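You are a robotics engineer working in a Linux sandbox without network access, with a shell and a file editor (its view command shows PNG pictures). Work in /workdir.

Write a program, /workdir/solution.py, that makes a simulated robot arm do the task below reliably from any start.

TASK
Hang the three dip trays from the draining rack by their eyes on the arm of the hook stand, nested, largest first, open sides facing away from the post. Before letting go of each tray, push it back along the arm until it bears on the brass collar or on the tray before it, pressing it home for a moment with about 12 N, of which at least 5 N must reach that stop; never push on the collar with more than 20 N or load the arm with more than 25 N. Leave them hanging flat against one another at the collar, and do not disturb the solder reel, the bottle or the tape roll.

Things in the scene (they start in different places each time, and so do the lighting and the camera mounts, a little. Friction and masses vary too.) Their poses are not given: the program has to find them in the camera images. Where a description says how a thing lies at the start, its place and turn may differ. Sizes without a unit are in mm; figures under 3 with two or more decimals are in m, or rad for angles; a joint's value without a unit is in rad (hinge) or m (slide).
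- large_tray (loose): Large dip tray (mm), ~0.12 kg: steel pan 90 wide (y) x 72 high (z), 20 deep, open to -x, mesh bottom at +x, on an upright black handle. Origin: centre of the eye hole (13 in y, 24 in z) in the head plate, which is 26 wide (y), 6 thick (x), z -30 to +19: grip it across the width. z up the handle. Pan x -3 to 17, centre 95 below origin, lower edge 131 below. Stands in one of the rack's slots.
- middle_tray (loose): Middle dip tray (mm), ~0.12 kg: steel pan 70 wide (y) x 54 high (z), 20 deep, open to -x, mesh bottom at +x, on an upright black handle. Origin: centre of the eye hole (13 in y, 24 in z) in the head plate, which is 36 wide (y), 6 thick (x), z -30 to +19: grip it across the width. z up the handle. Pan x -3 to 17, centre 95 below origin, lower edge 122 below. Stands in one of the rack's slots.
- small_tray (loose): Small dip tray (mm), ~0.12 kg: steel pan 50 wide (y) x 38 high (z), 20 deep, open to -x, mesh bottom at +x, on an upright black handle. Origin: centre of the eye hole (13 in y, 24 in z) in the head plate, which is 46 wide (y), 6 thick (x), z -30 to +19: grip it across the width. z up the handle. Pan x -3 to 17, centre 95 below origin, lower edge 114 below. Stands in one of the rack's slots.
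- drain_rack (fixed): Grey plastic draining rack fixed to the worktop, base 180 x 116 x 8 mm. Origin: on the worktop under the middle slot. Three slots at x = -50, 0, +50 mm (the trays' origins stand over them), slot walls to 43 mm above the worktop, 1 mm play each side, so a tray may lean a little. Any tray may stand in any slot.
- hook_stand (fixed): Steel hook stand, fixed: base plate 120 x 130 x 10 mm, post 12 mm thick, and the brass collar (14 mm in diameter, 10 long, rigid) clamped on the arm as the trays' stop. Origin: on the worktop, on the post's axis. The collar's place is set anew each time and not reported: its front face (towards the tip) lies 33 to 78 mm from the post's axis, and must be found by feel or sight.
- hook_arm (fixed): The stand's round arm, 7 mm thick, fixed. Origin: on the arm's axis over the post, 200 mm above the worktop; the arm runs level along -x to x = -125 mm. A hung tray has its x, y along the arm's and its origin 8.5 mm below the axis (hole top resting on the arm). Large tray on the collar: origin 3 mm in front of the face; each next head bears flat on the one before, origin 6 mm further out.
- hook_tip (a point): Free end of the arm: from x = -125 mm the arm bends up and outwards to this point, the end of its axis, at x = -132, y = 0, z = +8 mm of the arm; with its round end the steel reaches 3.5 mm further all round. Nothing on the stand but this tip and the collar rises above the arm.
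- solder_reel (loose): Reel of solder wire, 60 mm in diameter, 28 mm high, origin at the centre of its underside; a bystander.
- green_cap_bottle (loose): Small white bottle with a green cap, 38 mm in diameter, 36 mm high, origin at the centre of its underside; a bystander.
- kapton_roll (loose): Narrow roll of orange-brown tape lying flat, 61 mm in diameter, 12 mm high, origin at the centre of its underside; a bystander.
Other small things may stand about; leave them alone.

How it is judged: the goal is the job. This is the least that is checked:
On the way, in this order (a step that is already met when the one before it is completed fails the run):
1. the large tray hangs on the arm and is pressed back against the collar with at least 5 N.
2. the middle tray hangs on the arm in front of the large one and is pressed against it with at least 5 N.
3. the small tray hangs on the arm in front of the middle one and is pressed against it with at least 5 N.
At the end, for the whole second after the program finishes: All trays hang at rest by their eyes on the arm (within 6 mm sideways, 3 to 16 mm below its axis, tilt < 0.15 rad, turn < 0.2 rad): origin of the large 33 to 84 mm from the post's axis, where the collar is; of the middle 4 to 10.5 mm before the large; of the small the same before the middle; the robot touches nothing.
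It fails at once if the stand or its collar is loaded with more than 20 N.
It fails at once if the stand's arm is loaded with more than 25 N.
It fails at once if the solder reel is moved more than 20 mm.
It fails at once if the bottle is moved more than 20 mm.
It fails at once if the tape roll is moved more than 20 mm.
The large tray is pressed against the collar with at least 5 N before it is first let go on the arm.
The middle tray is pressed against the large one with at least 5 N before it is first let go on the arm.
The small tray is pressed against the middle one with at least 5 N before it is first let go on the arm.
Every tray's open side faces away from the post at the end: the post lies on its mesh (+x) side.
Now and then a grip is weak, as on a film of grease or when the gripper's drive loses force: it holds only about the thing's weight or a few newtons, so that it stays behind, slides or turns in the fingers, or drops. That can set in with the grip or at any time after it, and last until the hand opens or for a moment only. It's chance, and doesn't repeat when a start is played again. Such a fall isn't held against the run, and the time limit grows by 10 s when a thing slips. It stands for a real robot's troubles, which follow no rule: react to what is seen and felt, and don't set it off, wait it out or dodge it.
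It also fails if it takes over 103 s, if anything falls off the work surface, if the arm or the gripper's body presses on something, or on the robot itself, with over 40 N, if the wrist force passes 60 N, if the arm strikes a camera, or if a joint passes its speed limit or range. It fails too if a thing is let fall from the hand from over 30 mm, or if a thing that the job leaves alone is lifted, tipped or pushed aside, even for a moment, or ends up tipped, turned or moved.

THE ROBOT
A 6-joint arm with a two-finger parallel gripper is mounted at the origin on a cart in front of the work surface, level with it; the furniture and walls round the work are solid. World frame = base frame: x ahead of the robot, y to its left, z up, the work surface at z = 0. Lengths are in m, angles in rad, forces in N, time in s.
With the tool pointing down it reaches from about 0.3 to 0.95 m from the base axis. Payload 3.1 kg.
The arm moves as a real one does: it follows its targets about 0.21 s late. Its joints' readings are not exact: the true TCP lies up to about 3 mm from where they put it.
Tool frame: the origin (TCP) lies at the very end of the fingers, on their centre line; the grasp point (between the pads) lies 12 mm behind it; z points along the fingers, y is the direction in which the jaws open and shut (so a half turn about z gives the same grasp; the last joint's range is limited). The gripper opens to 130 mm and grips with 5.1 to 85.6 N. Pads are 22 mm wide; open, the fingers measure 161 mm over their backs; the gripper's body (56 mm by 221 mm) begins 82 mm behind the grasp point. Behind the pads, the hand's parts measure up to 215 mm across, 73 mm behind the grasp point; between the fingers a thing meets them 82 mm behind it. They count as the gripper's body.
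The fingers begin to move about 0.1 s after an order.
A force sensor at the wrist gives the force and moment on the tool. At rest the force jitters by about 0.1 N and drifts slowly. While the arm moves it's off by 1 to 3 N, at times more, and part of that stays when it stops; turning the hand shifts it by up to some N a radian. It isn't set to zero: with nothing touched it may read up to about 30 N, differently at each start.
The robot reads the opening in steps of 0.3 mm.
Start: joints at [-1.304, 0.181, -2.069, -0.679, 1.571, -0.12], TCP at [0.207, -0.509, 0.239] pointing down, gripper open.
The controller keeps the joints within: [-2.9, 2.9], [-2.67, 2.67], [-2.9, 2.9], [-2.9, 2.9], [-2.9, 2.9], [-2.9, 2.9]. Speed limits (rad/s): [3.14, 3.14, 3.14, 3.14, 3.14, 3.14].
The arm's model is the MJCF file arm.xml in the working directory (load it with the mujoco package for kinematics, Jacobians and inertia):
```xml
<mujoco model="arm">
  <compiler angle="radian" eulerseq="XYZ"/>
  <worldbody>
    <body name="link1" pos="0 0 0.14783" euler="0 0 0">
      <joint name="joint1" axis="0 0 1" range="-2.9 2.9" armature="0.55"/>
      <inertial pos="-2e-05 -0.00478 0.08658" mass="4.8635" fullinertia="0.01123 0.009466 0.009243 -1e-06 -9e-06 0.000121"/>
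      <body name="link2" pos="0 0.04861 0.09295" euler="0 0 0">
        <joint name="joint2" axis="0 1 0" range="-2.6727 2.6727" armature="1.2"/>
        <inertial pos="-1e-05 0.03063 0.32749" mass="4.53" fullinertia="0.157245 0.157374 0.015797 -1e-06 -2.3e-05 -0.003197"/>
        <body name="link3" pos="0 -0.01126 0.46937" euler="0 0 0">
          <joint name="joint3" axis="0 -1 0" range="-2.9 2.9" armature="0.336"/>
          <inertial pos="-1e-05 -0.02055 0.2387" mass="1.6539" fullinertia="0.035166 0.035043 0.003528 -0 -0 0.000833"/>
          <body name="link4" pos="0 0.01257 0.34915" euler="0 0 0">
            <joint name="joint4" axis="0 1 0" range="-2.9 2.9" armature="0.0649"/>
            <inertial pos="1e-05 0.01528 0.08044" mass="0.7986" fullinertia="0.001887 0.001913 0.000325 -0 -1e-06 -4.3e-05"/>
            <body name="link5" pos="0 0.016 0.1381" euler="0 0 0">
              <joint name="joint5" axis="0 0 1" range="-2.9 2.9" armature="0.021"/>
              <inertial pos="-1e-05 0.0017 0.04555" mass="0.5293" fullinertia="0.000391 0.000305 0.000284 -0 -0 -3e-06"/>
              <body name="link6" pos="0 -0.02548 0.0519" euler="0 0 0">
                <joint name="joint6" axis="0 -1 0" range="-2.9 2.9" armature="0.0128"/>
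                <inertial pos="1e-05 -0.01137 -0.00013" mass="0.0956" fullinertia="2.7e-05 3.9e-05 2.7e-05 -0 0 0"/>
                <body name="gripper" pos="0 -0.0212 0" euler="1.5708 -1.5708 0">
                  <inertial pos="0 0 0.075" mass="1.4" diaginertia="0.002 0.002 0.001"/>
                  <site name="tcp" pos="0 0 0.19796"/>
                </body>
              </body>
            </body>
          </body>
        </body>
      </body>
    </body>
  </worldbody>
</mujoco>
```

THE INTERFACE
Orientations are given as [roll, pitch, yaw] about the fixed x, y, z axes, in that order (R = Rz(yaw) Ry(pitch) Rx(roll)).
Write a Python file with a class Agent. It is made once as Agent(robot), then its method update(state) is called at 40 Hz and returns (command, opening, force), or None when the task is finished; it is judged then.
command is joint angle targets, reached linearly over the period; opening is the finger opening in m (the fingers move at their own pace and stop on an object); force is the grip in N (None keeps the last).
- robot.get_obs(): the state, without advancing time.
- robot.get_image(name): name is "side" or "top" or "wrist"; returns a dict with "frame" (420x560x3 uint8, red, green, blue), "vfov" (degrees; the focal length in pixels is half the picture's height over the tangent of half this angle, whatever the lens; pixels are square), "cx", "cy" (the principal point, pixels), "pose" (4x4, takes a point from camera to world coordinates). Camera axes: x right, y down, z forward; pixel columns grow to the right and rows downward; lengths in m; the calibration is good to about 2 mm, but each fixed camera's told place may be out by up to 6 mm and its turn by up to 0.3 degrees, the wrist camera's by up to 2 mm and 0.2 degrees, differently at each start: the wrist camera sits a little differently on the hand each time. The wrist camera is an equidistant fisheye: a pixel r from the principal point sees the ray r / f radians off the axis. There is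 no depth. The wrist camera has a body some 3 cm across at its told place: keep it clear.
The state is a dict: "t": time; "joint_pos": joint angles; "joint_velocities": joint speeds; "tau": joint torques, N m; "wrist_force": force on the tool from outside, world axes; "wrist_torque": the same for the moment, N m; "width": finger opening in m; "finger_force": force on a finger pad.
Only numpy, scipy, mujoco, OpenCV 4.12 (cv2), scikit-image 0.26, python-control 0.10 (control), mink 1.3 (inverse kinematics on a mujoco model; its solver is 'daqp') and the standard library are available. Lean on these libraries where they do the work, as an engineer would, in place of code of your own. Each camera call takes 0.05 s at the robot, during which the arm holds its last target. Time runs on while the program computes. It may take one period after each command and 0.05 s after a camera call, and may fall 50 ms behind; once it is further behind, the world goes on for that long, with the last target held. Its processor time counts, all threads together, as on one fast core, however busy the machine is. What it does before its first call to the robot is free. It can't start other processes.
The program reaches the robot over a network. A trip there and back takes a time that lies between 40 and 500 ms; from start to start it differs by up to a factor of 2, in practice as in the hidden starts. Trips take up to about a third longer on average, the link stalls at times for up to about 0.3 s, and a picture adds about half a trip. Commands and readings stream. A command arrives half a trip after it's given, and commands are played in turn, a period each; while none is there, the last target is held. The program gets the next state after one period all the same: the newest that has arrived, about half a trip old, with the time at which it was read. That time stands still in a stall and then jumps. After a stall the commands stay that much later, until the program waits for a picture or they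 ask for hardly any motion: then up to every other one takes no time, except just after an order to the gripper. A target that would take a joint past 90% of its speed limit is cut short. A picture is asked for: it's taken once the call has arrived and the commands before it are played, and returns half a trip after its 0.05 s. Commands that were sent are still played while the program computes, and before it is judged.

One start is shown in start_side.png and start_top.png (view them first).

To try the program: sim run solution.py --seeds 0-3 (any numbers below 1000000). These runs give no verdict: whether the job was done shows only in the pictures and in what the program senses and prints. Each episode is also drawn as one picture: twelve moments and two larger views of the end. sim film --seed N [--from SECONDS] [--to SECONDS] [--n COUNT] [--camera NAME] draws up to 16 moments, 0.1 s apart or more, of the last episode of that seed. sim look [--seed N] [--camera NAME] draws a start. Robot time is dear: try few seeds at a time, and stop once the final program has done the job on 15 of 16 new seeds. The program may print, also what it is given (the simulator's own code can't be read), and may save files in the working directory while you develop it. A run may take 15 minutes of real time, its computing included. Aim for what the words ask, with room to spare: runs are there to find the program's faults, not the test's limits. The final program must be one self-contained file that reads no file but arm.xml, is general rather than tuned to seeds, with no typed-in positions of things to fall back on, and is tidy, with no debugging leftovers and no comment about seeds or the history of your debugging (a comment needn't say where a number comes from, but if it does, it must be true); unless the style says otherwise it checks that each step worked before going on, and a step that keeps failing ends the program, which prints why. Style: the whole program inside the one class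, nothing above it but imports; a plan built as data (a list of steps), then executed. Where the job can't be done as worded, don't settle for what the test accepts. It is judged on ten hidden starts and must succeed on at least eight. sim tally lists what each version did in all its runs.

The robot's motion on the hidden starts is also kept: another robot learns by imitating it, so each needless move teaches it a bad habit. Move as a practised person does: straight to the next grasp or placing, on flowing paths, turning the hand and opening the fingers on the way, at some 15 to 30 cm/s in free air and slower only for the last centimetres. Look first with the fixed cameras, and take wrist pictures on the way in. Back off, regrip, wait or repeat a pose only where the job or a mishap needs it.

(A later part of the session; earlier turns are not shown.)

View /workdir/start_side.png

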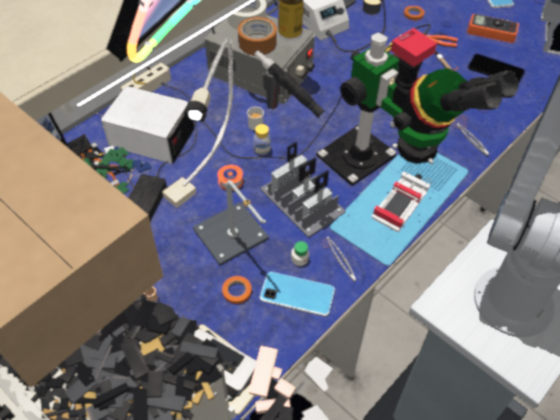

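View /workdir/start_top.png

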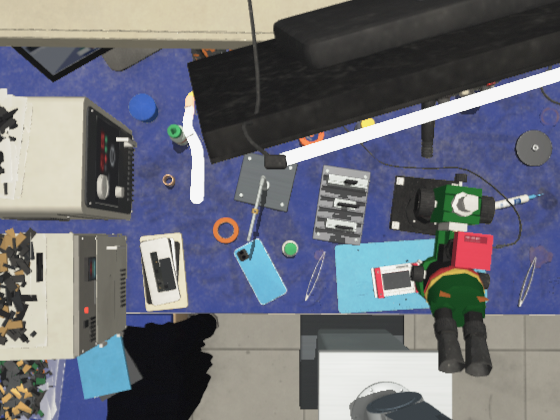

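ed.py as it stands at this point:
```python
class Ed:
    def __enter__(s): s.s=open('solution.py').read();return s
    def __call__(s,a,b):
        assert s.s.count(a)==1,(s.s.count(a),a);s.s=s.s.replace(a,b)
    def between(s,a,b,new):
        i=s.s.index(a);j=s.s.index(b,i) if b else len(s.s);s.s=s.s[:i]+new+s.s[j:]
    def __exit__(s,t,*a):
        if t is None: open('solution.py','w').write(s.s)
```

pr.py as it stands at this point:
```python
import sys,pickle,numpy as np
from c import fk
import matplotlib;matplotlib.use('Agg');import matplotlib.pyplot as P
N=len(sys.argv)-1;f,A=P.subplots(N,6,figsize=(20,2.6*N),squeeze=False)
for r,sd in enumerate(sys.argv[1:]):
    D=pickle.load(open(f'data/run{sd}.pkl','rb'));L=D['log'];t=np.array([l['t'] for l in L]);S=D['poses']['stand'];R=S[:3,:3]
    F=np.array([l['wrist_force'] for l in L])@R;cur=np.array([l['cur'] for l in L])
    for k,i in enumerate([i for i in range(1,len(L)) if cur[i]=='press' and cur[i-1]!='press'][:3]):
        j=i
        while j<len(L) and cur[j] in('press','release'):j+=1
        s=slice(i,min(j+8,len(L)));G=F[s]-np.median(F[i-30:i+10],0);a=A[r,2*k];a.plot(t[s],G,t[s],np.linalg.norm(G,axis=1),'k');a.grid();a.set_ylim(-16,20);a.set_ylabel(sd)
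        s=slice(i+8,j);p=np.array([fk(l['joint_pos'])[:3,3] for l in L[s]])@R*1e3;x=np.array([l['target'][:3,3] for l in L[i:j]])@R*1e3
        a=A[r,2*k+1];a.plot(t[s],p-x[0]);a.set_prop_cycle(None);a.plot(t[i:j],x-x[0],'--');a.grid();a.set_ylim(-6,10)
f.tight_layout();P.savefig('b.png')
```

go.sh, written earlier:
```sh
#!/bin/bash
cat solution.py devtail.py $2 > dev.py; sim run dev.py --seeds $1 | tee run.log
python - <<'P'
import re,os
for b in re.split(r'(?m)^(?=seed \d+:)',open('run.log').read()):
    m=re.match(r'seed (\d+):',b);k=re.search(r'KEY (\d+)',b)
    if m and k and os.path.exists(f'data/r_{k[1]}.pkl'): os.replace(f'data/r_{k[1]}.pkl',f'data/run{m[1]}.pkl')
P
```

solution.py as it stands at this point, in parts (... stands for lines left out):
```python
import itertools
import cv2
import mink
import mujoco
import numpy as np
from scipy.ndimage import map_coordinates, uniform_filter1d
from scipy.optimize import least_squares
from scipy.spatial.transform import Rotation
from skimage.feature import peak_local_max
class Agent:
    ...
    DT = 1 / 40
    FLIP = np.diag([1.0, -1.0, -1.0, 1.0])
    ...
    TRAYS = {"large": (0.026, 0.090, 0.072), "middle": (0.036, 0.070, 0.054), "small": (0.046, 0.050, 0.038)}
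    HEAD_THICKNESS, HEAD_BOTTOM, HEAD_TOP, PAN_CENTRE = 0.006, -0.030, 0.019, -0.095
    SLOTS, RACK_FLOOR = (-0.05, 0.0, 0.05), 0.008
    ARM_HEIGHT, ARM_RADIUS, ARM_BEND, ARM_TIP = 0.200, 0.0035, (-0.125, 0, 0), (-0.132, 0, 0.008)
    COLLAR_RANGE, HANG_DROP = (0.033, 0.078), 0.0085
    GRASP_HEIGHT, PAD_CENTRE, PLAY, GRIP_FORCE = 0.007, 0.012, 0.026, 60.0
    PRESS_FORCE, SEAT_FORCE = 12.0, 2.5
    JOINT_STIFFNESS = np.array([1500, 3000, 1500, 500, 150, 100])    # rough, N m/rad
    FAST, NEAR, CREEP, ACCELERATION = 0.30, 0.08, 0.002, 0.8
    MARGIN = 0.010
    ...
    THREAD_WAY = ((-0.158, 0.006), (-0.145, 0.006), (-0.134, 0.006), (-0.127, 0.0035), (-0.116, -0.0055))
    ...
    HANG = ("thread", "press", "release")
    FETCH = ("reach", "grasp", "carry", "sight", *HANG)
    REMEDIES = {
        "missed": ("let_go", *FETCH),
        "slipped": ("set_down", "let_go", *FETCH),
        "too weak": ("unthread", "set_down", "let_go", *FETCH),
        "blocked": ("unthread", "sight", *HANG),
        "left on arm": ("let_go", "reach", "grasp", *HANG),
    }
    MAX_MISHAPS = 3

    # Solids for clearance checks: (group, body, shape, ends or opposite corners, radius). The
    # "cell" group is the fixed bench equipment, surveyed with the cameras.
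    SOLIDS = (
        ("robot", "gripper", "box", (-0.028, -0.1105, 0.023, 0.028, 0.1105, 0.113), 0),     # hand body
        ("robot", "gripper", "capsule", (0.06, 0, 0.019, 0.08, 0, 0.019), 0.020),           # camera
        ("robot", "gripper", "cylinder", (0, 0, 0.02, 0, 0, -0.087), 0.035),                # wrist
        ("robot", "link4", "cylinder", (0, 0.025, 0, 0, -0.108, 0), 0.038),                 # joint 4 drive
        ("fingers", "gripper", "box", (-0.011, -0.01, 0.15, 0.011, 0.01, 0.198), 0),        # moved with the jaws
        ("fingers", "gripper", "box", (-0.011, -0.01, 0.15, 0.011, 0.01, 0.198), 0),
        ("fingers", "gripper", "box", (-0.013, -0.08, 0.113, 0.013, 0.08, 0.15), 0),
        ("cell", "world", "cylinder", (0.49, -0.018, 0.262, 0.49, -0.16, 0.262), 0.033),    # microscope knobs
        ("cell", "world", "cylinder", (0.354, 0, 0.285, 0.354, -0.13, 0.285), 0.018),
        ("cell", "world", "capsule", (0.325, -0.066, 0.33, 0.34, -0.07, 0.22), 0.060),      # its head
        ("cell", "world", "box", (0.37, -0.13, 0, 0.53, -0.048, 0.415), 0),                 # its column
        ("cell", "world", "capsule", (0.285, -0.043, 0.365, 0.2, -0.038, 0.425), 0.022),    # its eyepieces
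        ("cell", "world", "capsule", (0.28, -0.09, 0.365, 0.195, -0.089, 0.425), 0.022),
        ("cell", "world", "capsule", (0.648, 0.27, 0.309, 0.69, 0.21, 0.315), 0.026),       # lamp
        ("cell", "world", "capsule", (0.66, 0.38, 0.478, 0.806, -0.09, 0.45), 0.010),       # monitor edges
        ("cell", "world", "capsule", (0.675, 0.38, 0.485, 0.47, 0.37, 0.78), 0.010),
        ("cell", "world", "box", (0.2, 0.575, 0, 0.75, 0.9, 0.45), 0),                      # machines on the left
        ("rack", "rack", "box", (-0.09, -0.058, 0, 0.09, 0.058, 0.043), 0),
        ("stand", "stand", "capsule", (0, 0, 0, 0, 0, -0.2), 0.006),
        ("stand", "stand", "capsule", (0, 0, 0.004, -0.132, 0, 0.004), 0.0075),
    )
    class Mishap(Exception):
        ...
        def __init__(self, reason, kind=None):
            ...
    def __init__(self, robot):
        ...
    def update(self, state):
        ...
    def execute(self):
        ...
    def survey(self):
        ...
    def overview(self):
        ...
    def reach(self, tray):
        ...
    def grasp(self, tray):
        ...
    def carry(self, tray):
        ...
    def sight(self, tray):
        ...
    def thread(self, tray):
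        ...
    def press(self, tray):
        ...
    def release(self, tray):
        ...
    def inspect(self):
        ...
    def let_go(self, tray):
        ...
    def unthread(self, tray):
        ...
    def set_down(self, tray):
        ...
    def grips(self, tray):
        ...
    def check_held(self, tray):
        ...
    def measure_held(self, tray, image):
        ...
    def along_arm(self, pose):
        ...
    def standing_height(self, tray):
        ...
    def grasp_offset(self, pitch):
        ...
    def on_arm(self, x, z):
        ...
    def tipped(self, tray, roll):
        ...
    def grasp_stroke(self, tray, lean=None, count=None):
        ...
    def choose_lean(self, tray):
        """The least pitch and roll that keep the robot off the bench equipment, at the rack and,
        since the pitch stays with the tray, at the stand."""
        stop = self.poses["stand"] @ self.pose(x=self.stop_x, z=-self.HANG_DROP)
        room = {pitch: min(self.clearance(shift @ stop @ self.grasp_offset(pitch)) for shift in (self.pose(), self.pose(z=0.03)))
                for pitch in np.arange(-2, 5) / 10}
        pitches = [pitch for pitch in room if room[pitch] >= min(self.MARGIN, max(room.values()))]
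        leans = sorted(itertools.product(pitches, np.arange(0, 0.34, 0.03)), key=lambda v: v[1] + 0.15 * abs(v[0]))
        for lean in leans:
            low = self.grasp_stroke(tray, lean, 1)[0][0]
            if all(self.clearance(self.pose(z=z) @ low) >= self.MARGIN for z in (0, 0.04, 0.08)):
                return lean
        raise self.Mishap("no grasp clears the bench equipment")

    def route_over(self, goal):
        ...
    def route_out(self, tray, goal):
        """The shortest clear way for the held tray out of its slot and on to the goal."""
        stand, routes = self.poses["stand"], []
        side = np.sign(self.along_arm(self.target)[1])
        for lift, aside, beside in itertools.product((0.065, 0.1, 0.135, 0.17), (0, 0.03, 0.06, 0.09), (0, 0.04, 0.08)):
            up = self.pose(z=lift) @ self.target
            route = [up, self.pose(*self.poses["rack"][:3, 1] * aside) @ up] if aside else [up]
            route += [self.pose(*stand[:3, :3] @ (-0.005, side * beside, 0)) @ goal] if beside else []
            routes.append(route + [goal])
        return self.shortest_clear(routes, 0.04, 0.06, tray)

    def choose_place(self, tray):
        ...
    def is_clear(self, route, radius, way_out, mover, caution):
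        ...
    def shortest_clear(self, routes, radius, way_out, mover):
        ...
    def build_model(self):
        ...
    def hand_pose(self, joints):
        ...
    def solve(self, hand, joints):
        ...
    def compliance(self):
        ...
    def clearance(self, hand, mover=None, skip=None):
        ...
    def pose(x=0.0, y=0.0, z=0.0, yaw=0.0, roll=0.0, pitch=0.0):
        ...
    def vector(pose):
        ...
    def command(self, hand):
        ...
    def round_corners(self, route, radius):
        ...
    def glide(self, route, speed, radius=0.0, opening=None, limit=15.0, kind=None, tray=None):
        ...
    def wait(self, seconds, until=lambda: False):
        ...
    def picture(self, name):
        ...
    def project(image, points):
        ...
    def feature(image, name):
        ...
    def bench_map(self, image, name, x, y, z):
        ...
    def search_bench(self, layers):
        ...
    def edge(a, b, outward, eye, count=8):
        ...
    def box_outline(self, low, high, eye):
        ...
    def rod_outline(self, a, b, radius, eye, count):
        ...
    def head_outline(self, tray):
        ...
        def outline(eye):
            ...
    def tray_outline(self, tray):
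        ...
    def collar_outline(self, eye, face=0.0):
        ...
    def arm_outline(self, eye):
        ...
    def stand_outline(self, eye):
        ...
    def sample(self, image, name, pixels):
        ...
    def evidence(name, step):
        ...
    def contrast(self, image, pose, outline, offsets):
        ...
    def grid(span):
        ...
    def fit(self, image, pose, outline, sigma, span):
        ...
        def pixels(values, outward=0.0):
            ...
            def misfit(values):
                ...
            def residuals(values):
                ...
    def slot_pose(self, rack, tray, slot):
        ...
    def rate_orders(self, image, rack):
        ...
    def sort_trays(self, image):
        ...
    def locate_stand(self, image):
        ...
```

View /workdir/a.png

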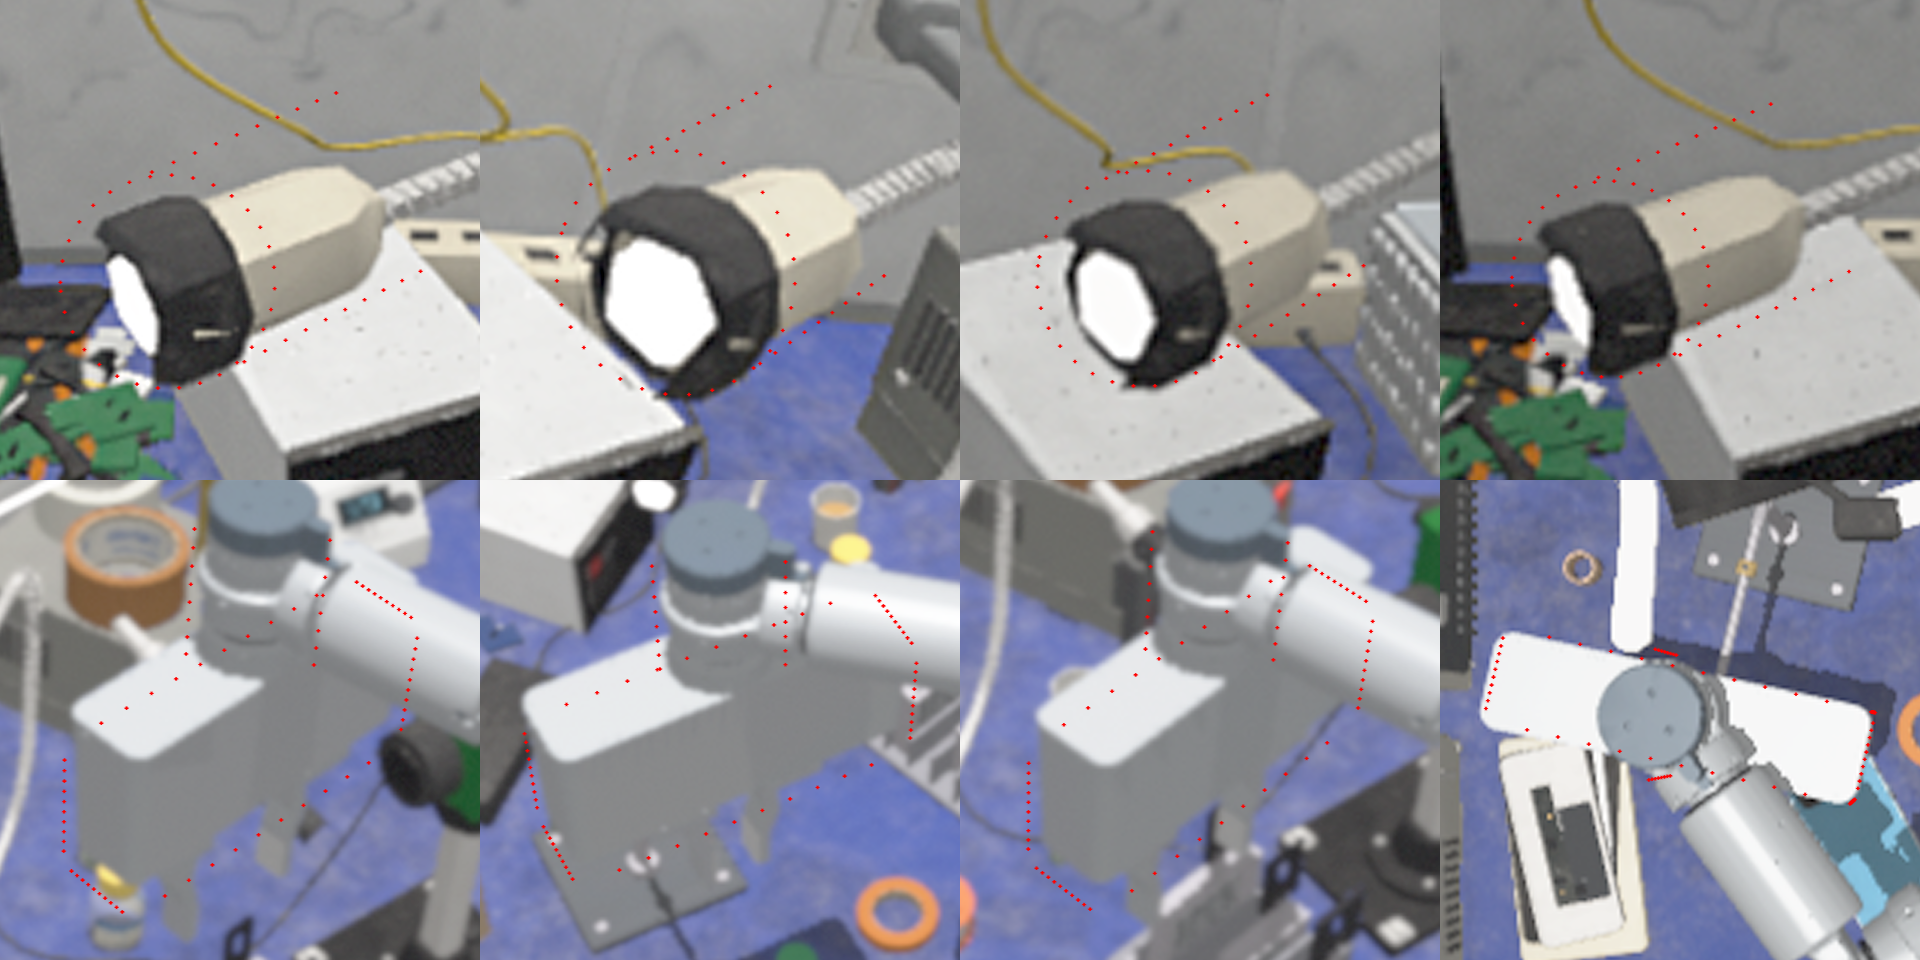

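```bash
cd /workdir; python - <<'E'
from ed import Ed
with Ed() as rep:
    rep('(-0.028, -0.1105, 0.023, 0.028, 0.1105, 0.113), 0),     #','(-0.028, -0.1105, 0, 0.028, 0.1105, 0.113), 0),         #')
    rep('(0.06, 0, 0.019, 0.08, 0, 0.019), 0.020)','(0.06, 0, 0.019, 0.08, 0, 0.019), 0.018)')
    rep('''(0.648, 0.27, 0.309, 0.69, 0.21, 0.315), 0.026),       # lamp
''','''(0.648, 0.268, 0.305, 0.685, 0.22, 0.305), 0.022),     # lamp and its neck
        ("cell", "world", "capsule", (0.685, 0.22, 0.305, 0.8, 0.04, 0.28), 0.008),
''')
    rep.between('        room = {pitch','        raise self.Mishap("no grasp clears','''        room = {pitch: min(self.clearance(self.pose(z=z) @ stop @ self.grasp_offset(pitch)) for z in (0, 0.03))
                for pitch in np.arange(-4, 5) / 10}
        leans = sorted(itertools.product(room, np.arange(0, 0.31, 0.03)), key=lambda lean: lean[1] + 0.15 * abs(lean[0]))
        for margin, lean in itertools.product((self.MARGIN, self.MARGIN / 2), leans):
            if room[lean[0]] >= margin:
                low = self.grasp_stroke(tray, lean, 1)[0][0]
                if all(self.clearance(self.pose(z=z) @ low) >= margin for z in (0.045, 0, 0.08)):
                    return lean
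''')
    rep.between('        for lift, aside, beside in','            route += [self.pose(*stand','''        for lift, back, aside, beside in itertools.product(
                (0.06, 0.09, 0.125, 0.165), (0, 0.06, 0.12), (0, 0.03, 0.06, 0.09), (0, 0.04, 0.08)):
            up = self.pose(z=lift) @ self.target
            route = [up, self.pose(*self.poses["rack"][:3, :3] @ (-back, aside, 0)) @ up] if back or aside else [up]
''')
E
for i in 0 1 2 3; do python mc.py $((i*60)) $((i*60+60)) > mc$i.log & done; wait; cat mc?.log
```

```text
view [0.113 0.122 0.134] [0. 0. 0.]
reach [0.021 0.035 0.051] [1.204 1.365 1.577]
out [0.022 0.055 0.183] [1.228 1.411 1.963]
half 0 [0.   0.03 0.09 0.18 0.21]
view [0.112 0.122 0.134] [0. 0. 0.]
reach [0.022 0.039 0.055] [1.205 1.432 1.574]
out [0.019 0.068 0.216] [1.233 1.548 1.883]
half 0 [0.    0.06  0.123 0.18  0.21 ]
view [0.11  0.124 0.133] [0. 0. 0.]
reach [0.023 0.042 0.24 ] [1.204 1.413 1.594]
out [0.016 0.051 0.25 ] [1.226 1.397 1.984]
half 1 [0.   0.06 0.15 0.21 0.27]
view [0.109 0.123 0.137] [0. 0. 0.]
reach [0.022 0.033 0.057] [1.199 1.397 1.601]
out [0.02  0.064 0.242] [1.232 1.406 2.511]
half 0 [0.   0.03 0.12 0.18 0.3 ]
```

```bash
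cd /workdir; python - <<'E'
from ed import Ed
with Ed() as rep:
    rep('(0.06, 0.09, 0.125, 0.165)','(0.075, 0.1, 0.13, 0.165)')
E
for i in 0 1 2 3; do python mc.py $((i*40)) $((i*40+40)) > mc$i.log & done; wait; cat mc?.log | grep -v -e ^view -e ^reach -e ^out
cat > sm.py <<'E'
import re,sys,pickle,numpy as np
for b in re.split(r'(?m)^(?=seed \d+:)',open('run.log').read()):
    m=re.match(r'seed (\d+):',b)
    if not m: continue
    L=b.splitlines();print(L[0],re.search(r"\{.*\}",b)[0])
    q=re.findall(r'q=(\S+)',b);print('    q',*q,'| lean',*re.findall(r'grasp \w+ (\[.*\])',b))
    print('    held',*re.findall(r'sight.*\n.*d\(mm\) (\[.*?\]) \[.* (\S+?) ?\]',b))
    for l in L[3:]:
        if not re.match(r'\s+(\d+\.\d |fit|cpu|KEY)|seed|\d+ run',l):print(l)
    D=pickle.load(open(f'data/run{m[1]}.pkl','rb'));G=D['log'];o={};F=np.array([l['wrist_force'] for l in G]);i0=0
    for i,l in enumerate(G):
        if l['cur']!=G[i0]['cur']:i0=i
        if i>i0+8 and l['cur'] not in('press','release') and i0>0 and not(G[i0-1]['cur']=='release' and i<i0+20):
            o[l['cur']]=max(o.get(l['cur'],0),round(float(np.linalg.norm(np.median(F[i-4:i+1],0)-np.median(F[i0+4:i0+40],0))),1))
    ff=np.array([l['finger_force'] for l in G if l['cur'] in('sight','thread','press')])
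    print('    F',o,'min grip',ff.min() if len(ff) else None)
E
./go.sh 10-17 >/dev/null; python sm.py; python pr.py 10 11 12 13 14 15
```

View /workdir/b.png

```text
half 0 [0.   0.03 0.09 0.18 0.21]
half 0 [0.   0.03 0.15 0.18 0.21]
half 0 [0.   0.06 0.12 0.15 0.21]
half 0 [0.   0.09 0.15 0.21 0.27]
seed 10: ran (45.83 s, 0.62 s of it while the program computed) {'wrist_N': 17.89, 'joint_speed': 0.26}
    q 1.00 1.00 1.00 0.82 1.00 1.00 0.94 1.00 1.00 0.96 1.00 0.90 0.86 | lean [0. 0.] [-0.1  0. ] [0. 0.]
    held ('[-0.7  0.7 -1.8]', '-0.007') ('[-0.6  0.9 -2. ]', '0.') ('[-0.6  0.6 -1.7]', '0.')
    All three trays hang at the collar.
    F {'overview': 2.0, 'reach': 2.0, 'grasp': 0.9, 'carry': 3.0, 'thread': 0.8, 'inspect': 1.1} min grip 59.982623488212994
seed 11: ran (43.6 s, 0.78 s of it while the program computed) {'wrist_N': 18.93, 'joint_speed': 0.53}
    q 1.00 0.98 1.00 0.74 0.96 1.00 0.68 0.71 0.86 1.00 0.72 0.87 0.74 0.87 | lean [0.2  0.09] [0.2  0.06] [-0.4  0. ]
    held ('[-0.2 -0.9  0.9]', '0.004') ('[ 0.1 -0.3  2. ]', '-0.001') ('[ 0.1 -0.   1. ]', '0.009')
    All three trays hang at the collar.
    F {'overview': 2.8, 'reach': 1.8, 'grasp': 0.8, 'carry': 2.4, 'thread': 0.9, 'inspect': 1.2} min grip 59.817578927613795
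seed 12: ran (48.99 s, 0.63 s of it while the program computed) {'wrist_N': 20.44, 'joint_speed': 0.48}
    q 0.94 1.00 0.98 0.72 0.88 0.96 0.93 0.92 1.00 0.59 0.59 0.97 0.93 0.94 0.95 0.95 0.94 | lean [-0.1   0.15] [-0.4   0.12] [0.   0.15] [0. 0.]
    held ('[ 0.3 -0.1  1.3]', '-0.001') ('[ 0.1 -0.3 -0.8]', '-0.006') ('[ 0.2 -0.1  1.1]', '-0.01') ('[-0.1 -0.3  0.3]', '-0.004')
    sight small: the grip is weak (slid 1 mm, turned 0.01 rad)
    All three trays hang at the collar.
    F {'overview': 1.6, 'reach': 2.2, 'grasp': 0.9, 'carry': 2.4, 'thread': 0.8, 'set_down': 2.8, 'inspect': 1.2} min grip 6.97073495015502
seed 13: ran (44.21 s, 0.67 s of it while the program computed) {'wrist_N': 13.52, 'joint_speed': 0.29}
    q 1.00 1.00 1.00 0.75 1.00 0.97 0.90 0.91 0.98 0.95 0.95 0.84 0.80 | lean [0.   0.27] [-0.1   0.27] [0.1  0.21]
    held ('[ 0.2 -1.2  0.6]', '0.007') ('[-0.1 -1.6 -4. ]', '0.019') ('[ 0.  -1.   1.5]', '-0.004')
    All three trays hang at the collar.
    F {'overview': 1.7, 'reach': 2.1, 'grasp': 1.2, 'carry': 1.9, 'thread': 0.8, 'inspect': 1.6} min grip 59.940843881922774
seed 14: ran (44.78 s, 0.74 s of it while the program computed) {'wrist_N': 11.93, 'joint_speed': 0.3}
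    q 0.98 1.00 1.00 0.67 0.96 0.98 0.92 1.00 0.98 0.91 0.95 0.89 0.89 | lean [0.1  0.18] [0.1 0. ] [0.   0.24]
    held ('[ 0.3 -0.7  0.5]', '0.006') ('[ 0.1 -0.8  0. ]', '0.002') ('[-0.4 -0.7  1.8]', '-0.003')
    press small: the fingers slide past the head
    set_down small: there is no free place on the bench
    Stopping: this cannot be put right.
    F {'overview': 1.9, 'reach': 2.1, 'grasp': 0.9, 'carry': 2.7, 'thread': 0.6, 'unthread': 3.2} min grip 39.69298280775547
seed 15: stopped at 35.47 s: the force at the wrist passed 60 N (35.47 s, 0.6 s of it while the program computed) {'wrist_N': 60.98, 'joint_speed': 0.44}
    q 0.96 1.00 0.90 0.85 1.00 0.90 0.89 0.86 0.97 0.63 0.63 1.00 | lean [0.1  0.06] [-0.4   0.03] [-0.4   0.15]
    held ('[-0.1  1.4  2.6]', '-0.009') ('[-0.2  1.3 -1.1]', '0.001')
    numpy/_core/fromnumeric.py:3860: RuntimeWarning: Mean of empty slice.
      return _methods._mean(a, axis=axis, dtype=dtype,
    numpy/_core/_methods.py:144: RuntimeWarning: invalid value encountered in scalar divide
      ret = ret.dtype.type(ret / rcount)
    F {'overview': 1.7, 'reach': 1.8, 'grasp': 0.9, 'carry': 2.3, 'thread': 0.9} min grip 59.99851087385281
seed 16: ran (51.42 s, 0.93 s of it while the program computed) {'wrist_N': 12.3, 'joint_speed': 0.55}
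    q 0.98 1.00 1.00 0.74 1.00 0.94 0.95 1.00 1.00 0.91 0.98 0.82 0.83 1.00 0.93 0.84 | lean [0.   0.03] [0.2 0. ] [-0.3  0. ] [0. 0.]
    held ('[-0.1  0.1  1.2]', '-0.008') ('[ 0.2 -0.2  0.4]', '-0.001') ('[-0.4 -0.3 -5. ]', '-0.022') ('[-0.1 -0.2  1. ]', '-0.006')
    numpy/_core/fromnumeric.py:3860: RuntimeWarning: Mean of empty slice.
      return _methods._mean(a, axis=axis, dtype=dtype,
    numpy/_core/_methods.py:144: RuntimeWarning: invalid value encountered in scalar divide
      ret = ret.dtype.type(ret / rcount)
    sight small: the grip is weak (slid 5 mm, turned 0.02 rad)
    All three trays hang at the collar.
    F {'overview': 2.1, 'reach': 1.7, 'grasp': 1.1, 'carry': 6.2, 'thread': 0.9, 'set_down': 1.1, 'inspect': 1.2} min grip 59.95520059754199
seed 17: ran (43.12 s, 0.73 s of it while the program computed) {'wrist_N': 12.04, 'joint_speed': 0.29}
    q 1.00 1.00 1.00 0.73 1.00 1.00 0.93 0.98 1.00 0.93 1.00 0.93 0.84 | lean [0.1 0. ] [0.   0.12] [0.2  0.03]
    held ('[ 0.1 -0.3  0.6]', '-0.003') ('[0.5 0.  1.9]', '-0.002') ('[-0.  -0.1  0.7]', '-0.004')
    All three trays hang at the collar.
    F {'overview': 1.9, 'reach': 1.8, 'grasp': 0.9, 'carry': 3.0, 'thread': 1.0, 'inspect': 1.4} min grip 59.99281257390976
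```

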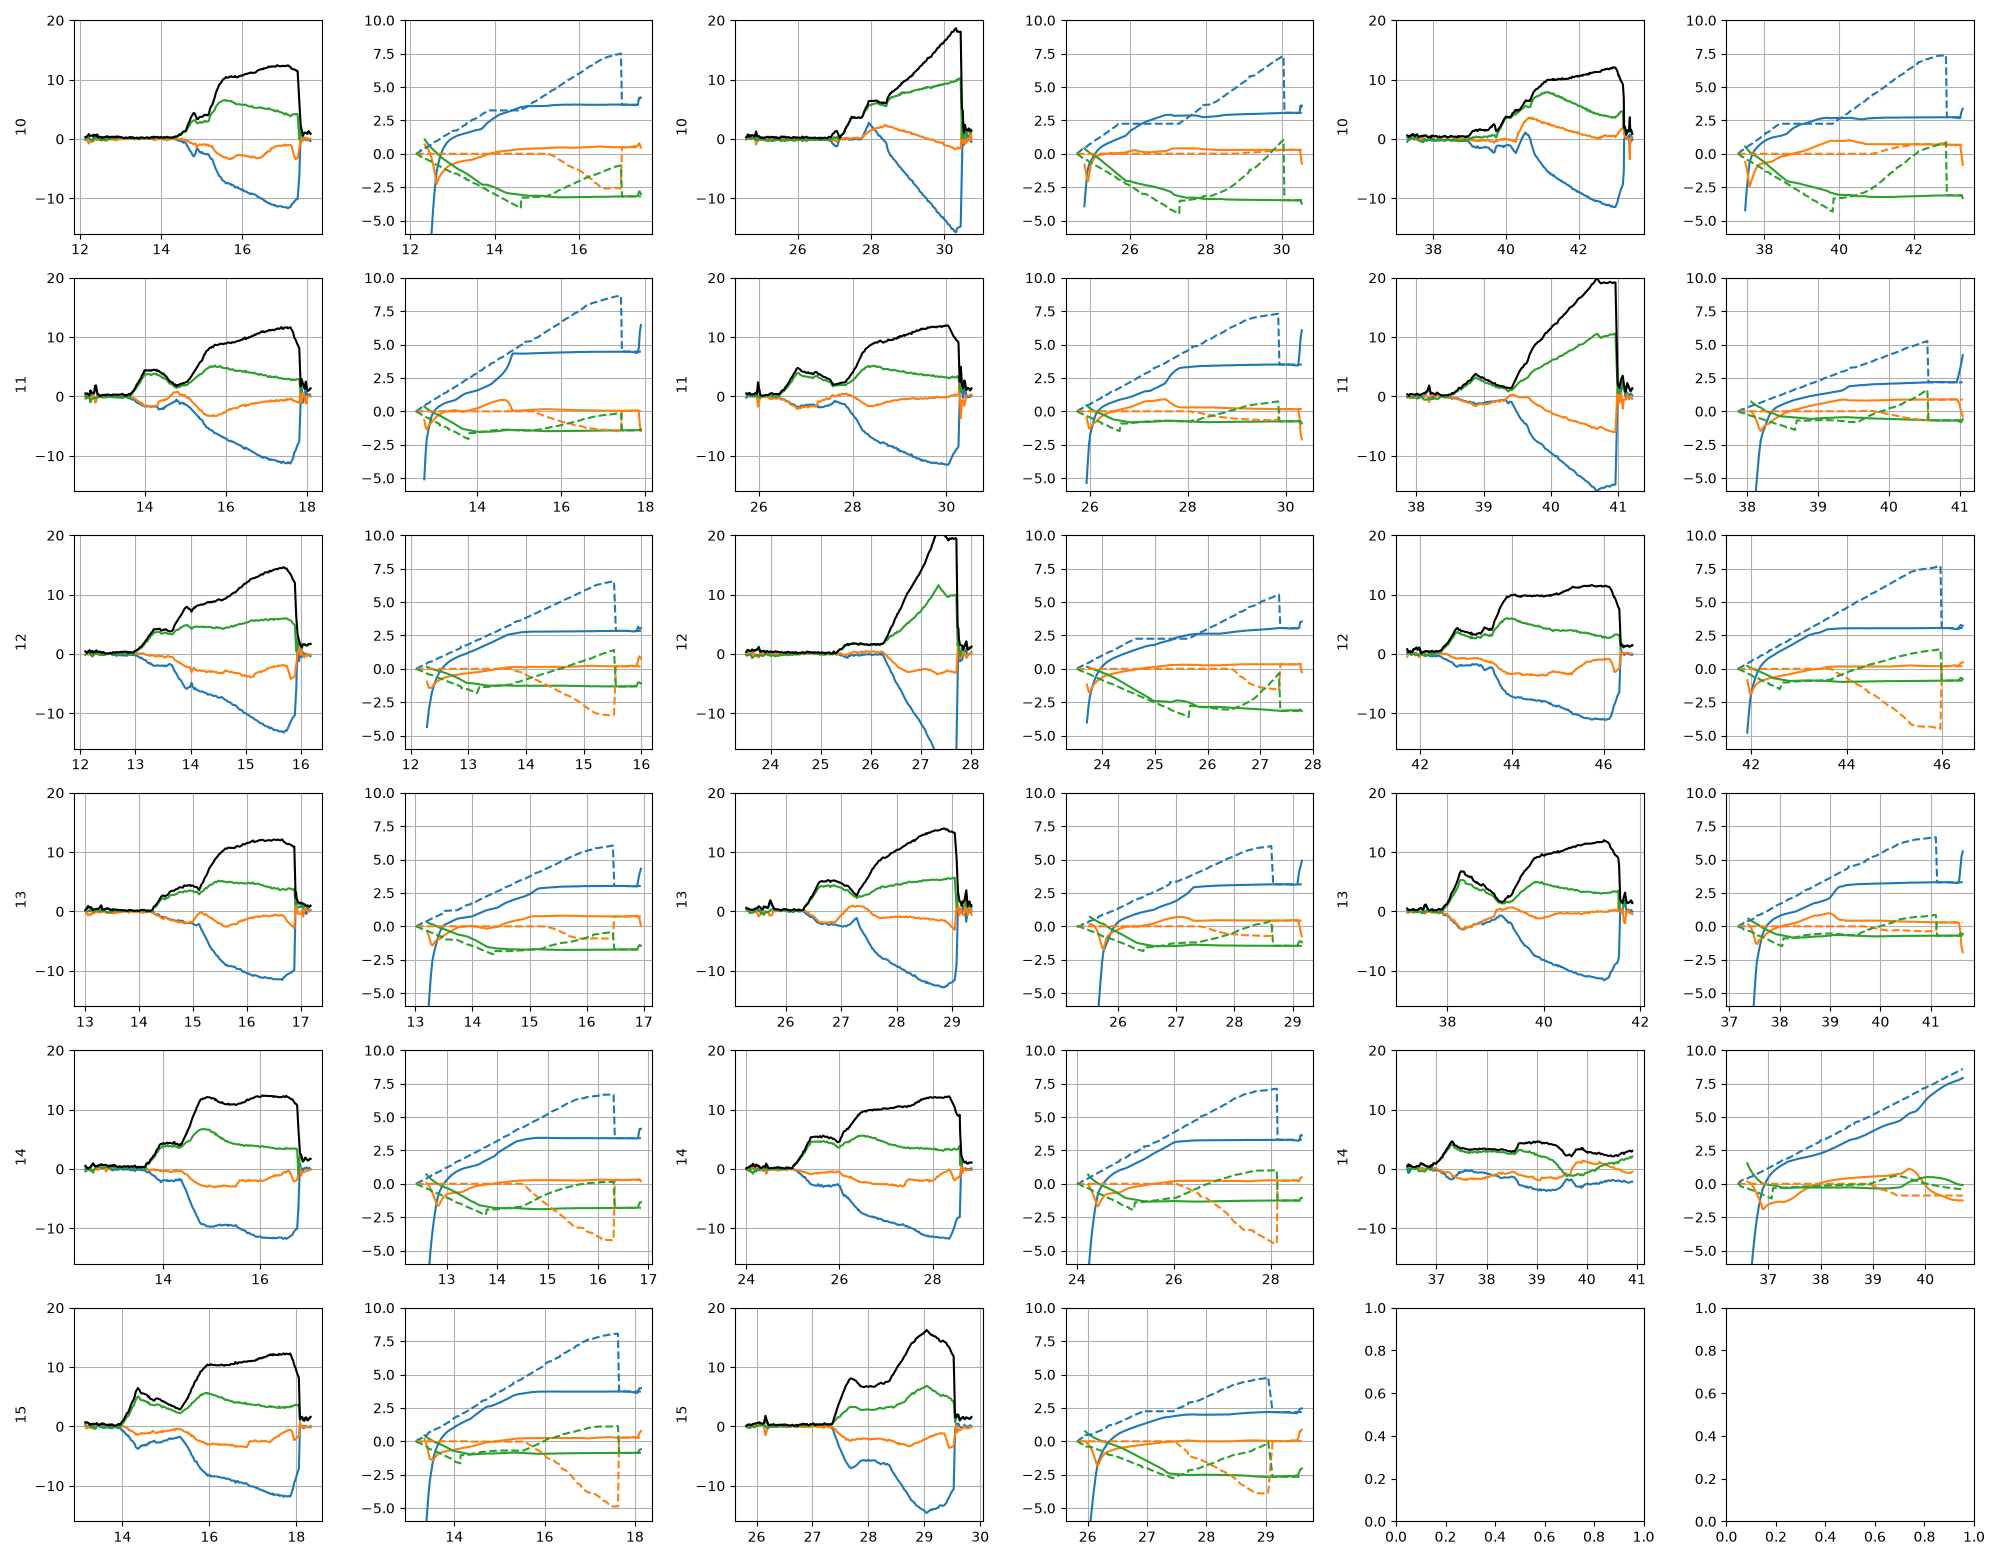

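```bash
cd /workdir; cat > clr.py <<'E'
import pickle,numpy as np,mujoco,sys
from solution import Agent
np.set_printoptions(precision=3,suppress=True,linewidth=190)
D=pickle.load(open(f'data/run{sys.argv[1]}.pkl','rb'));L=D['log']
class R:
    def get_obs(s):return L[0]
a=Agent(R());a.poses=D['poses'];print({k:a.vector(p) for k,p in a.poses.items()},L[-1]['t'])
for l in [l for l in L if float(sys.argv[2])<l['t']<float(sys.argv[3])][::3]:
    a.joints=l['joint_pos'];h=a.hand_pose(l['joint_pos']);a.opening=l['width'];a.clearance(h,'fingers')
    print(l['t'],l['cur'],a.vector(h),(l['wrist_force']-L[0]['wrist_force']).round(1),round(l['width'],4),round(l['finger_force']),sorted((round(mujoco.mj_geomDistance(a.model,a.config.data,x,y,.05,None),4),a.model.geom(x).name,a.model.geom(y).name) for x in a.groups['robot'] for y in a.groups['cell'])[:2])
E
grep -A42 '^seed 15' run.log | tail -14; python clr.py 15 28 36 | tail -8; grep -A60 '^seed 16' run.log | grep small; sim film --seed 15 --from 33.4 --to 35.5 --n 6;  sim film --seed 15 --from 33.4 --to 35.5 --n 6 --camera wrist
```

```text
         fit q=0.63 d(mm) [-0.3  1.3 -2.2] [-0.  0. -0.] 75ms
    23.3 thread middle 
    25.8 press middle -0.0709
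    29.1 release middle 
    29.6 reach small 
         fit q=1.00 d(mm) [0.9 0.  0. ] [-0.012  0.     0.006] 19ms
    31.3 grasp small [-0.4   0.15]
    33.4 carry small 
    35.2 sight small 
--
seed 15 drawn, picture: /workdir/pics/film_41_15.png
seed 16 drawn, picture: /workdir/pics/film_41_16.png
seed 17 drawn, picture: /workdir/pics/film_41_17.png
8 run
34.6083 carry [ 0.556  0.183  0.196 -0.132 -0.108 -0.395] [-0.7 -0.3 -0.4] 0.0453 60 [(0.0456, '3', '9'), (0.05, '0', '10')]
34.7333 carry [ 0.546  0.198  0.197 -0.097 -0.097 -0.395] [-0.3 -1.3 -1.5] 0.0453 60 [(0.05, '0', '10'), (0.05, '0', '11')]
34.8083 carry [ 0.538  0.212  0.198 -0.065 -0.087 -0.396] [-0.2 -0.8 -0.9] 0.0453 60 [(0.05, '0', '10'), (0.05, '0', '11')]
34.9333 carry [ 0.521  0.239  0.199 -0.005 -0.07  -0.396] [ 0.1 -0.  -0.9] 0.0453 60 [(0.05, '0', '10'), (0.05, '0', '11')]
35.0083 carry [ 0.511  0.256  0.199  0.033 -0.059 -0.397] [-1.   0.1 -1.3] 0.0453 60 [(0.05, '0', '10'), (0.05, '0', '11')]
35.0917 carry [ 0.499  0.275  0.2    0.077 -0.046 -0.397] [-0.8 -0.3 -1.2] 0.0453 60 [(0.05, '0', '10'), (0.05, '0', '11')]
35.15 carry [ 0.491  0.288  0.2    0.107 -0.038 -0.397] [-1.4 -0.2 -0.8] 0.0453 60 [(0.05, '0', '10'), (0.05, '0', '11')]
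35.175 carry [ 0.487  0.294  0.2    0.12  -0.034 -0.398] [-1.  -0.6 -1.4] 0.0453 60 [(0.05, '0', '10'), (0.05, '0', '11')]
    30.1 reach small 
    31.6 grasp small [-0.3  0. ]
    33.4 carry small 
    34.9 sight small 
    sight small: the grip is weak (slid 5 mm, turned 0.02 rad)
    34.9 set_down small 
    37.9 reach small 
    38.6 grasp small [0. 0.]
    40.6 carry small 
    41.7 sight small 
    41.7 thread small 
    43.8 press small -0.0861
    48.2 release small 
picture: /workdir/pics/part_2_15.png
picture: /workdir/pics/part_3_15.png
```

View /workdir/pics/part_2_15.png

View /workdir/pics/part_3_15.png

```bash
cd /workdir; python clr.py 16 33.3 35.3; python clr.py 15 35.1 36; python - <<'E'
import pickle,numpy as np
for sd in(12,14):
    L=pickle.load(open(f'data/run{sd}.pkl','rb'))['log'];p=0
    for l in L:
        if abs(l['finger_force']-p)>5:p=l['finger_force'];print(sd,l['t'],l['cur'],round(p),l['width'])
E
```

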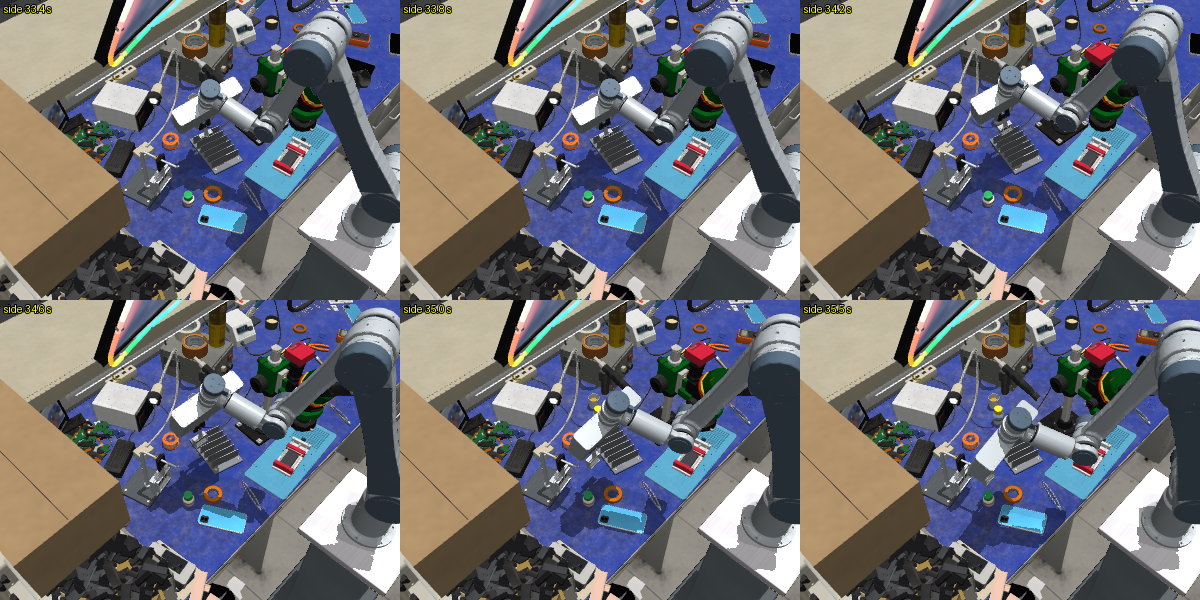

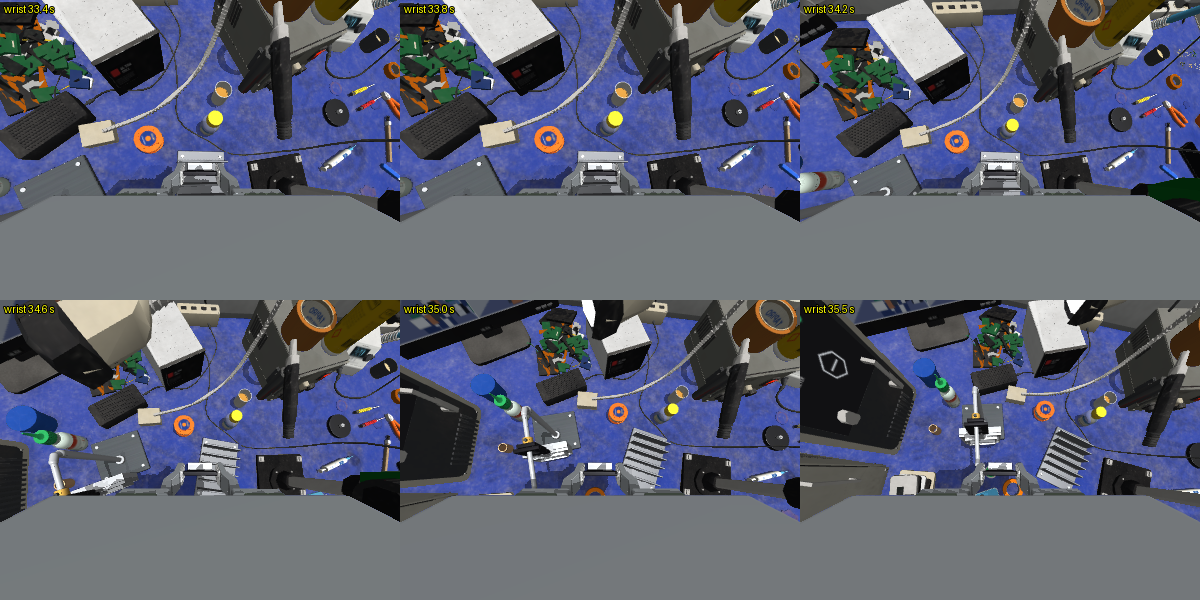

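```text
{'rack': array([ 0.534,  0.121,  0.   , -0.3  ,  0.   ,  0.   ]), 'stand': array([0.586, 0.325, 0.2  , 0.072, 0.   , 0.   ]), 'large': array([0.512, 0.32 , 0.192, 0.08 , 0.004, 0.007]), 'middle': array([0.506, 0.319, 0.192, 0.077, 0.003, 0.009]), 'small': array([0.501, 0.319, 0.192, 0.074, 0.004, 0.009])} 49.7
33.325 grasp [ 0.495  0.139  0.118 -0.308  0.    -0.298] [1.1 0.3 0.5] 0.0488 0 [(0.016, '3', '9'), (0.0287, '3', '11')]
33.4083 carry [ 0.495  0.139  0.118 -0.308  0.    -0.298] [1.5 0.4 0.5] 0.0455 48 [(0.0161, '3', '9'), (0.0288, '3', '8')]
33.4667 carry [ 0.495  0.139  0.118 -0.307 -0.    -0.299] [0.8 0.  1. ] 0.0453 60 [(0.0162, '3', '9'), (0.0288, '3', '8')]
33.5333 carry [ 0.495  0.139  0.118 -0.306 -0.001 -0.299] [0.7 0.  1.4] 0.0453 60 [(0.0162, '3', '9'), (0.0288, '3', '8')]
33.6417 carry [ 0.495  0.139  0.118 -0.307 -0.    -0.299] [ 0.7 -0.4  1.7] 0.0453 60 [(0.0162, '3', '9'), (0.0288, '3', '8')]
33.7 carry [ 0.495  0.139  0.118 -0.307 -0.    -0.299] [ 0.6 -0.3  1.6] 0.0453 60 [(0.0162, '3', '9'), (0.0288, '3', '8')]
33.7833 carry [ 0.494  0.139  0.118 -0.307 -0.001 -0.297] [ 1.2  0.3 -1.1] 0.0453 60 [(0.0162, '3', '9'), (0.0288, '3', '11')]
33.8333 carry [ 0.493  0.139  0.119 -0.308 -0.002 -0.295] [ 2.8  0.3 -2.2] 0.0453 60 [(0.0162, '3', '9'), (0.0281, '3', '11')]
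33.9417 carry [ 0.493  0.138  0.126 -0.308 -0.003 -0.293] [ 1.5  0.6 -2.6] 0.0453 60 [(0.0159, '3', '9'), (0.025, '3', '11')]
34.0167 carry [ 0.493  0.139  0.136 -0.308 -0.003 -0.293] [ 2.1 -0.7 -2.7] 0.0453 60 [(0.0159, '3', '9'), (0.0218, '3', '11')]
34.0833 carry [ 0.493  0.14   0.147 -0.306 -0.003 -0.294] [ 1.  -0.7 -1.1] 0.0458 13 [(0.0165, '3', '9'), (0.0194, '3', '11')]
34.15 carry [ 0.492  0.142  0.159 -0.301 -0.002 -0.295] [ 1.6 -0.2 -0.7] 0.0458 10 [(0.0181, '3', '9'), (0.0182, '3', '11')]
34.2417 carry [ 0.49   0.15   0.173 -0.285 -0.001 -0.296] [ 1.7 -0.8 -0.4] 0.045 60 [(0.0194, '3', '11'), (0.0231, '3', '9')]
34.3167 carry [ 0.486  0.16   0.181 -0.262 -0.001 -0.297] [ 1.8 -0.   0.6] 0.045 60 [(0.0231, '3', '11'), (0.0298, '3', '9')]
34.3833 carry [ 0.482  0.173  0.186 -0.236 -0.001 -0.297] [ 0.9 -0.8 -0.1] 0.045 60 [(0.0284, '3', '11'), (0.0374, '3', '9')]
34.4167 carry [ 0.479  0.179  0.188 -0.221 -0.001 -0.297] [1.8 0.2 0.1] 0.045 60 [(0.0315, '3', '11'), (0.0416, '3', '9')]
34.525 carry [ 0.471  0.204  0.192 -0.167 -0.002 -0.296] [ 1.   0.7 -1.3] 0.045 60 [(0.0434, '3', '11'), (0.05, '0', '10')]
34.6167 carry [ 0.463  0.227  0.194 -0.117 -0.002 -0.296] [ 1.9  1.4 -1.4] 0.045 60 [(0.05, '0', '10'), (0.05, '0', '11')]
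34.675 carry [ 0.457  0.241  0.195 -0.086 -0.002 -0.296] [ 1.4  0.4 -0. ] 0.045 60 [(0.05, '0', '10'), (0.05, '0', '11')]
34.7417 carry [ 0.451  0.257  0.197 -0.05  -0.002 -0.297] [ 1.1  0.3 -0.9] 0.045 60 [(0.05, '0', '10'), (0.05, '0', '11')]
34.8333 carry [ 0.444  0.277  0.199 -0.008 -0.    -0.298] [0.2 2.4 0.3] 0.045 60 [(0.05, '0', '10'), (0.05, '0', '11')]
34.9 carry [ 0.44   0.288  0.2    0.017 -0.    -0.299] [ 0.3  2.  -0. ] 0.045 60 [(0.05, '0', '10'), (0.05, '0', '11')]
34.9 set_down [ 0.44   0.288  0.2    0.017 -0.    -0.299] [ 0.3  2.  -0. ] 0.045 60 [(0.05, '0', '10'), (0.05, '0', '11')]
{'rack': array([ 0.535,  0.113,  0.   , -0.27 ,  0.   ,  0.   ]), 'stand': array([0.604, 0.379, 0.2  , 0.235, 0.   , 0.   ]), 'large': array([0.541, 0.364, 0.192, 0.245, 0.005, 0.008]), 'middle': array([0.534, 0.363, 0.19 , 0.238, 0.001, 0.002]), 'small': array([ 0.587,  0.103,  0.122, -0.282,  0.   ,  0.006])} 35.175
35.1167 carry [ 0.496  0.28   0.2    0.09  -0.042 -0.397] [-1.3 -0.1 -0.7] 0.0453 60 [(0.05, '0', '10'), (0.05, '0', '11')]
35.175 carry [ 0.487  0.294  0.2    0.12  -0.034 -0.398] [-1.  -0.6 -1.4] 0.0453 60 [(0.05, '0', '10'), (0.05, '0', '11')]
12 8.0667 carry 60 0.025202999999999996
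12 15.9167 release 2 0.025473999999999997
12 19.4417 carry 53 0.035501
12 19.4667 carry 60 0.03523
12 25.2667 press 45 0.035501
12 25.275 press 34 0.035501
12 25.3 press 14 0.035772
12 25.3417 press 8 0.036043
12 25.875 press 60 0.035501
12 27.7417 release 2 0.035772
12 31.5583 carry 60 0.045257
12 31.7833 carry 48 0.045257
12 35.7583 set_down 0 0.046611999999999994
12 38.225 carry 48 0.045528
12 38.25 carry 60 0.045257
12 46.375 release 0 0.047424999999999995
14 8.65 carry 60 0.025473999999999997
14 16.7917 release 2 0.025744999999999997
14 20.1083 carry 60 0.03523
14 28.5917 release 3 0.035772
14 32.7583 carry 60 0.045257
14 35.3167 thread 41 0.045528
```

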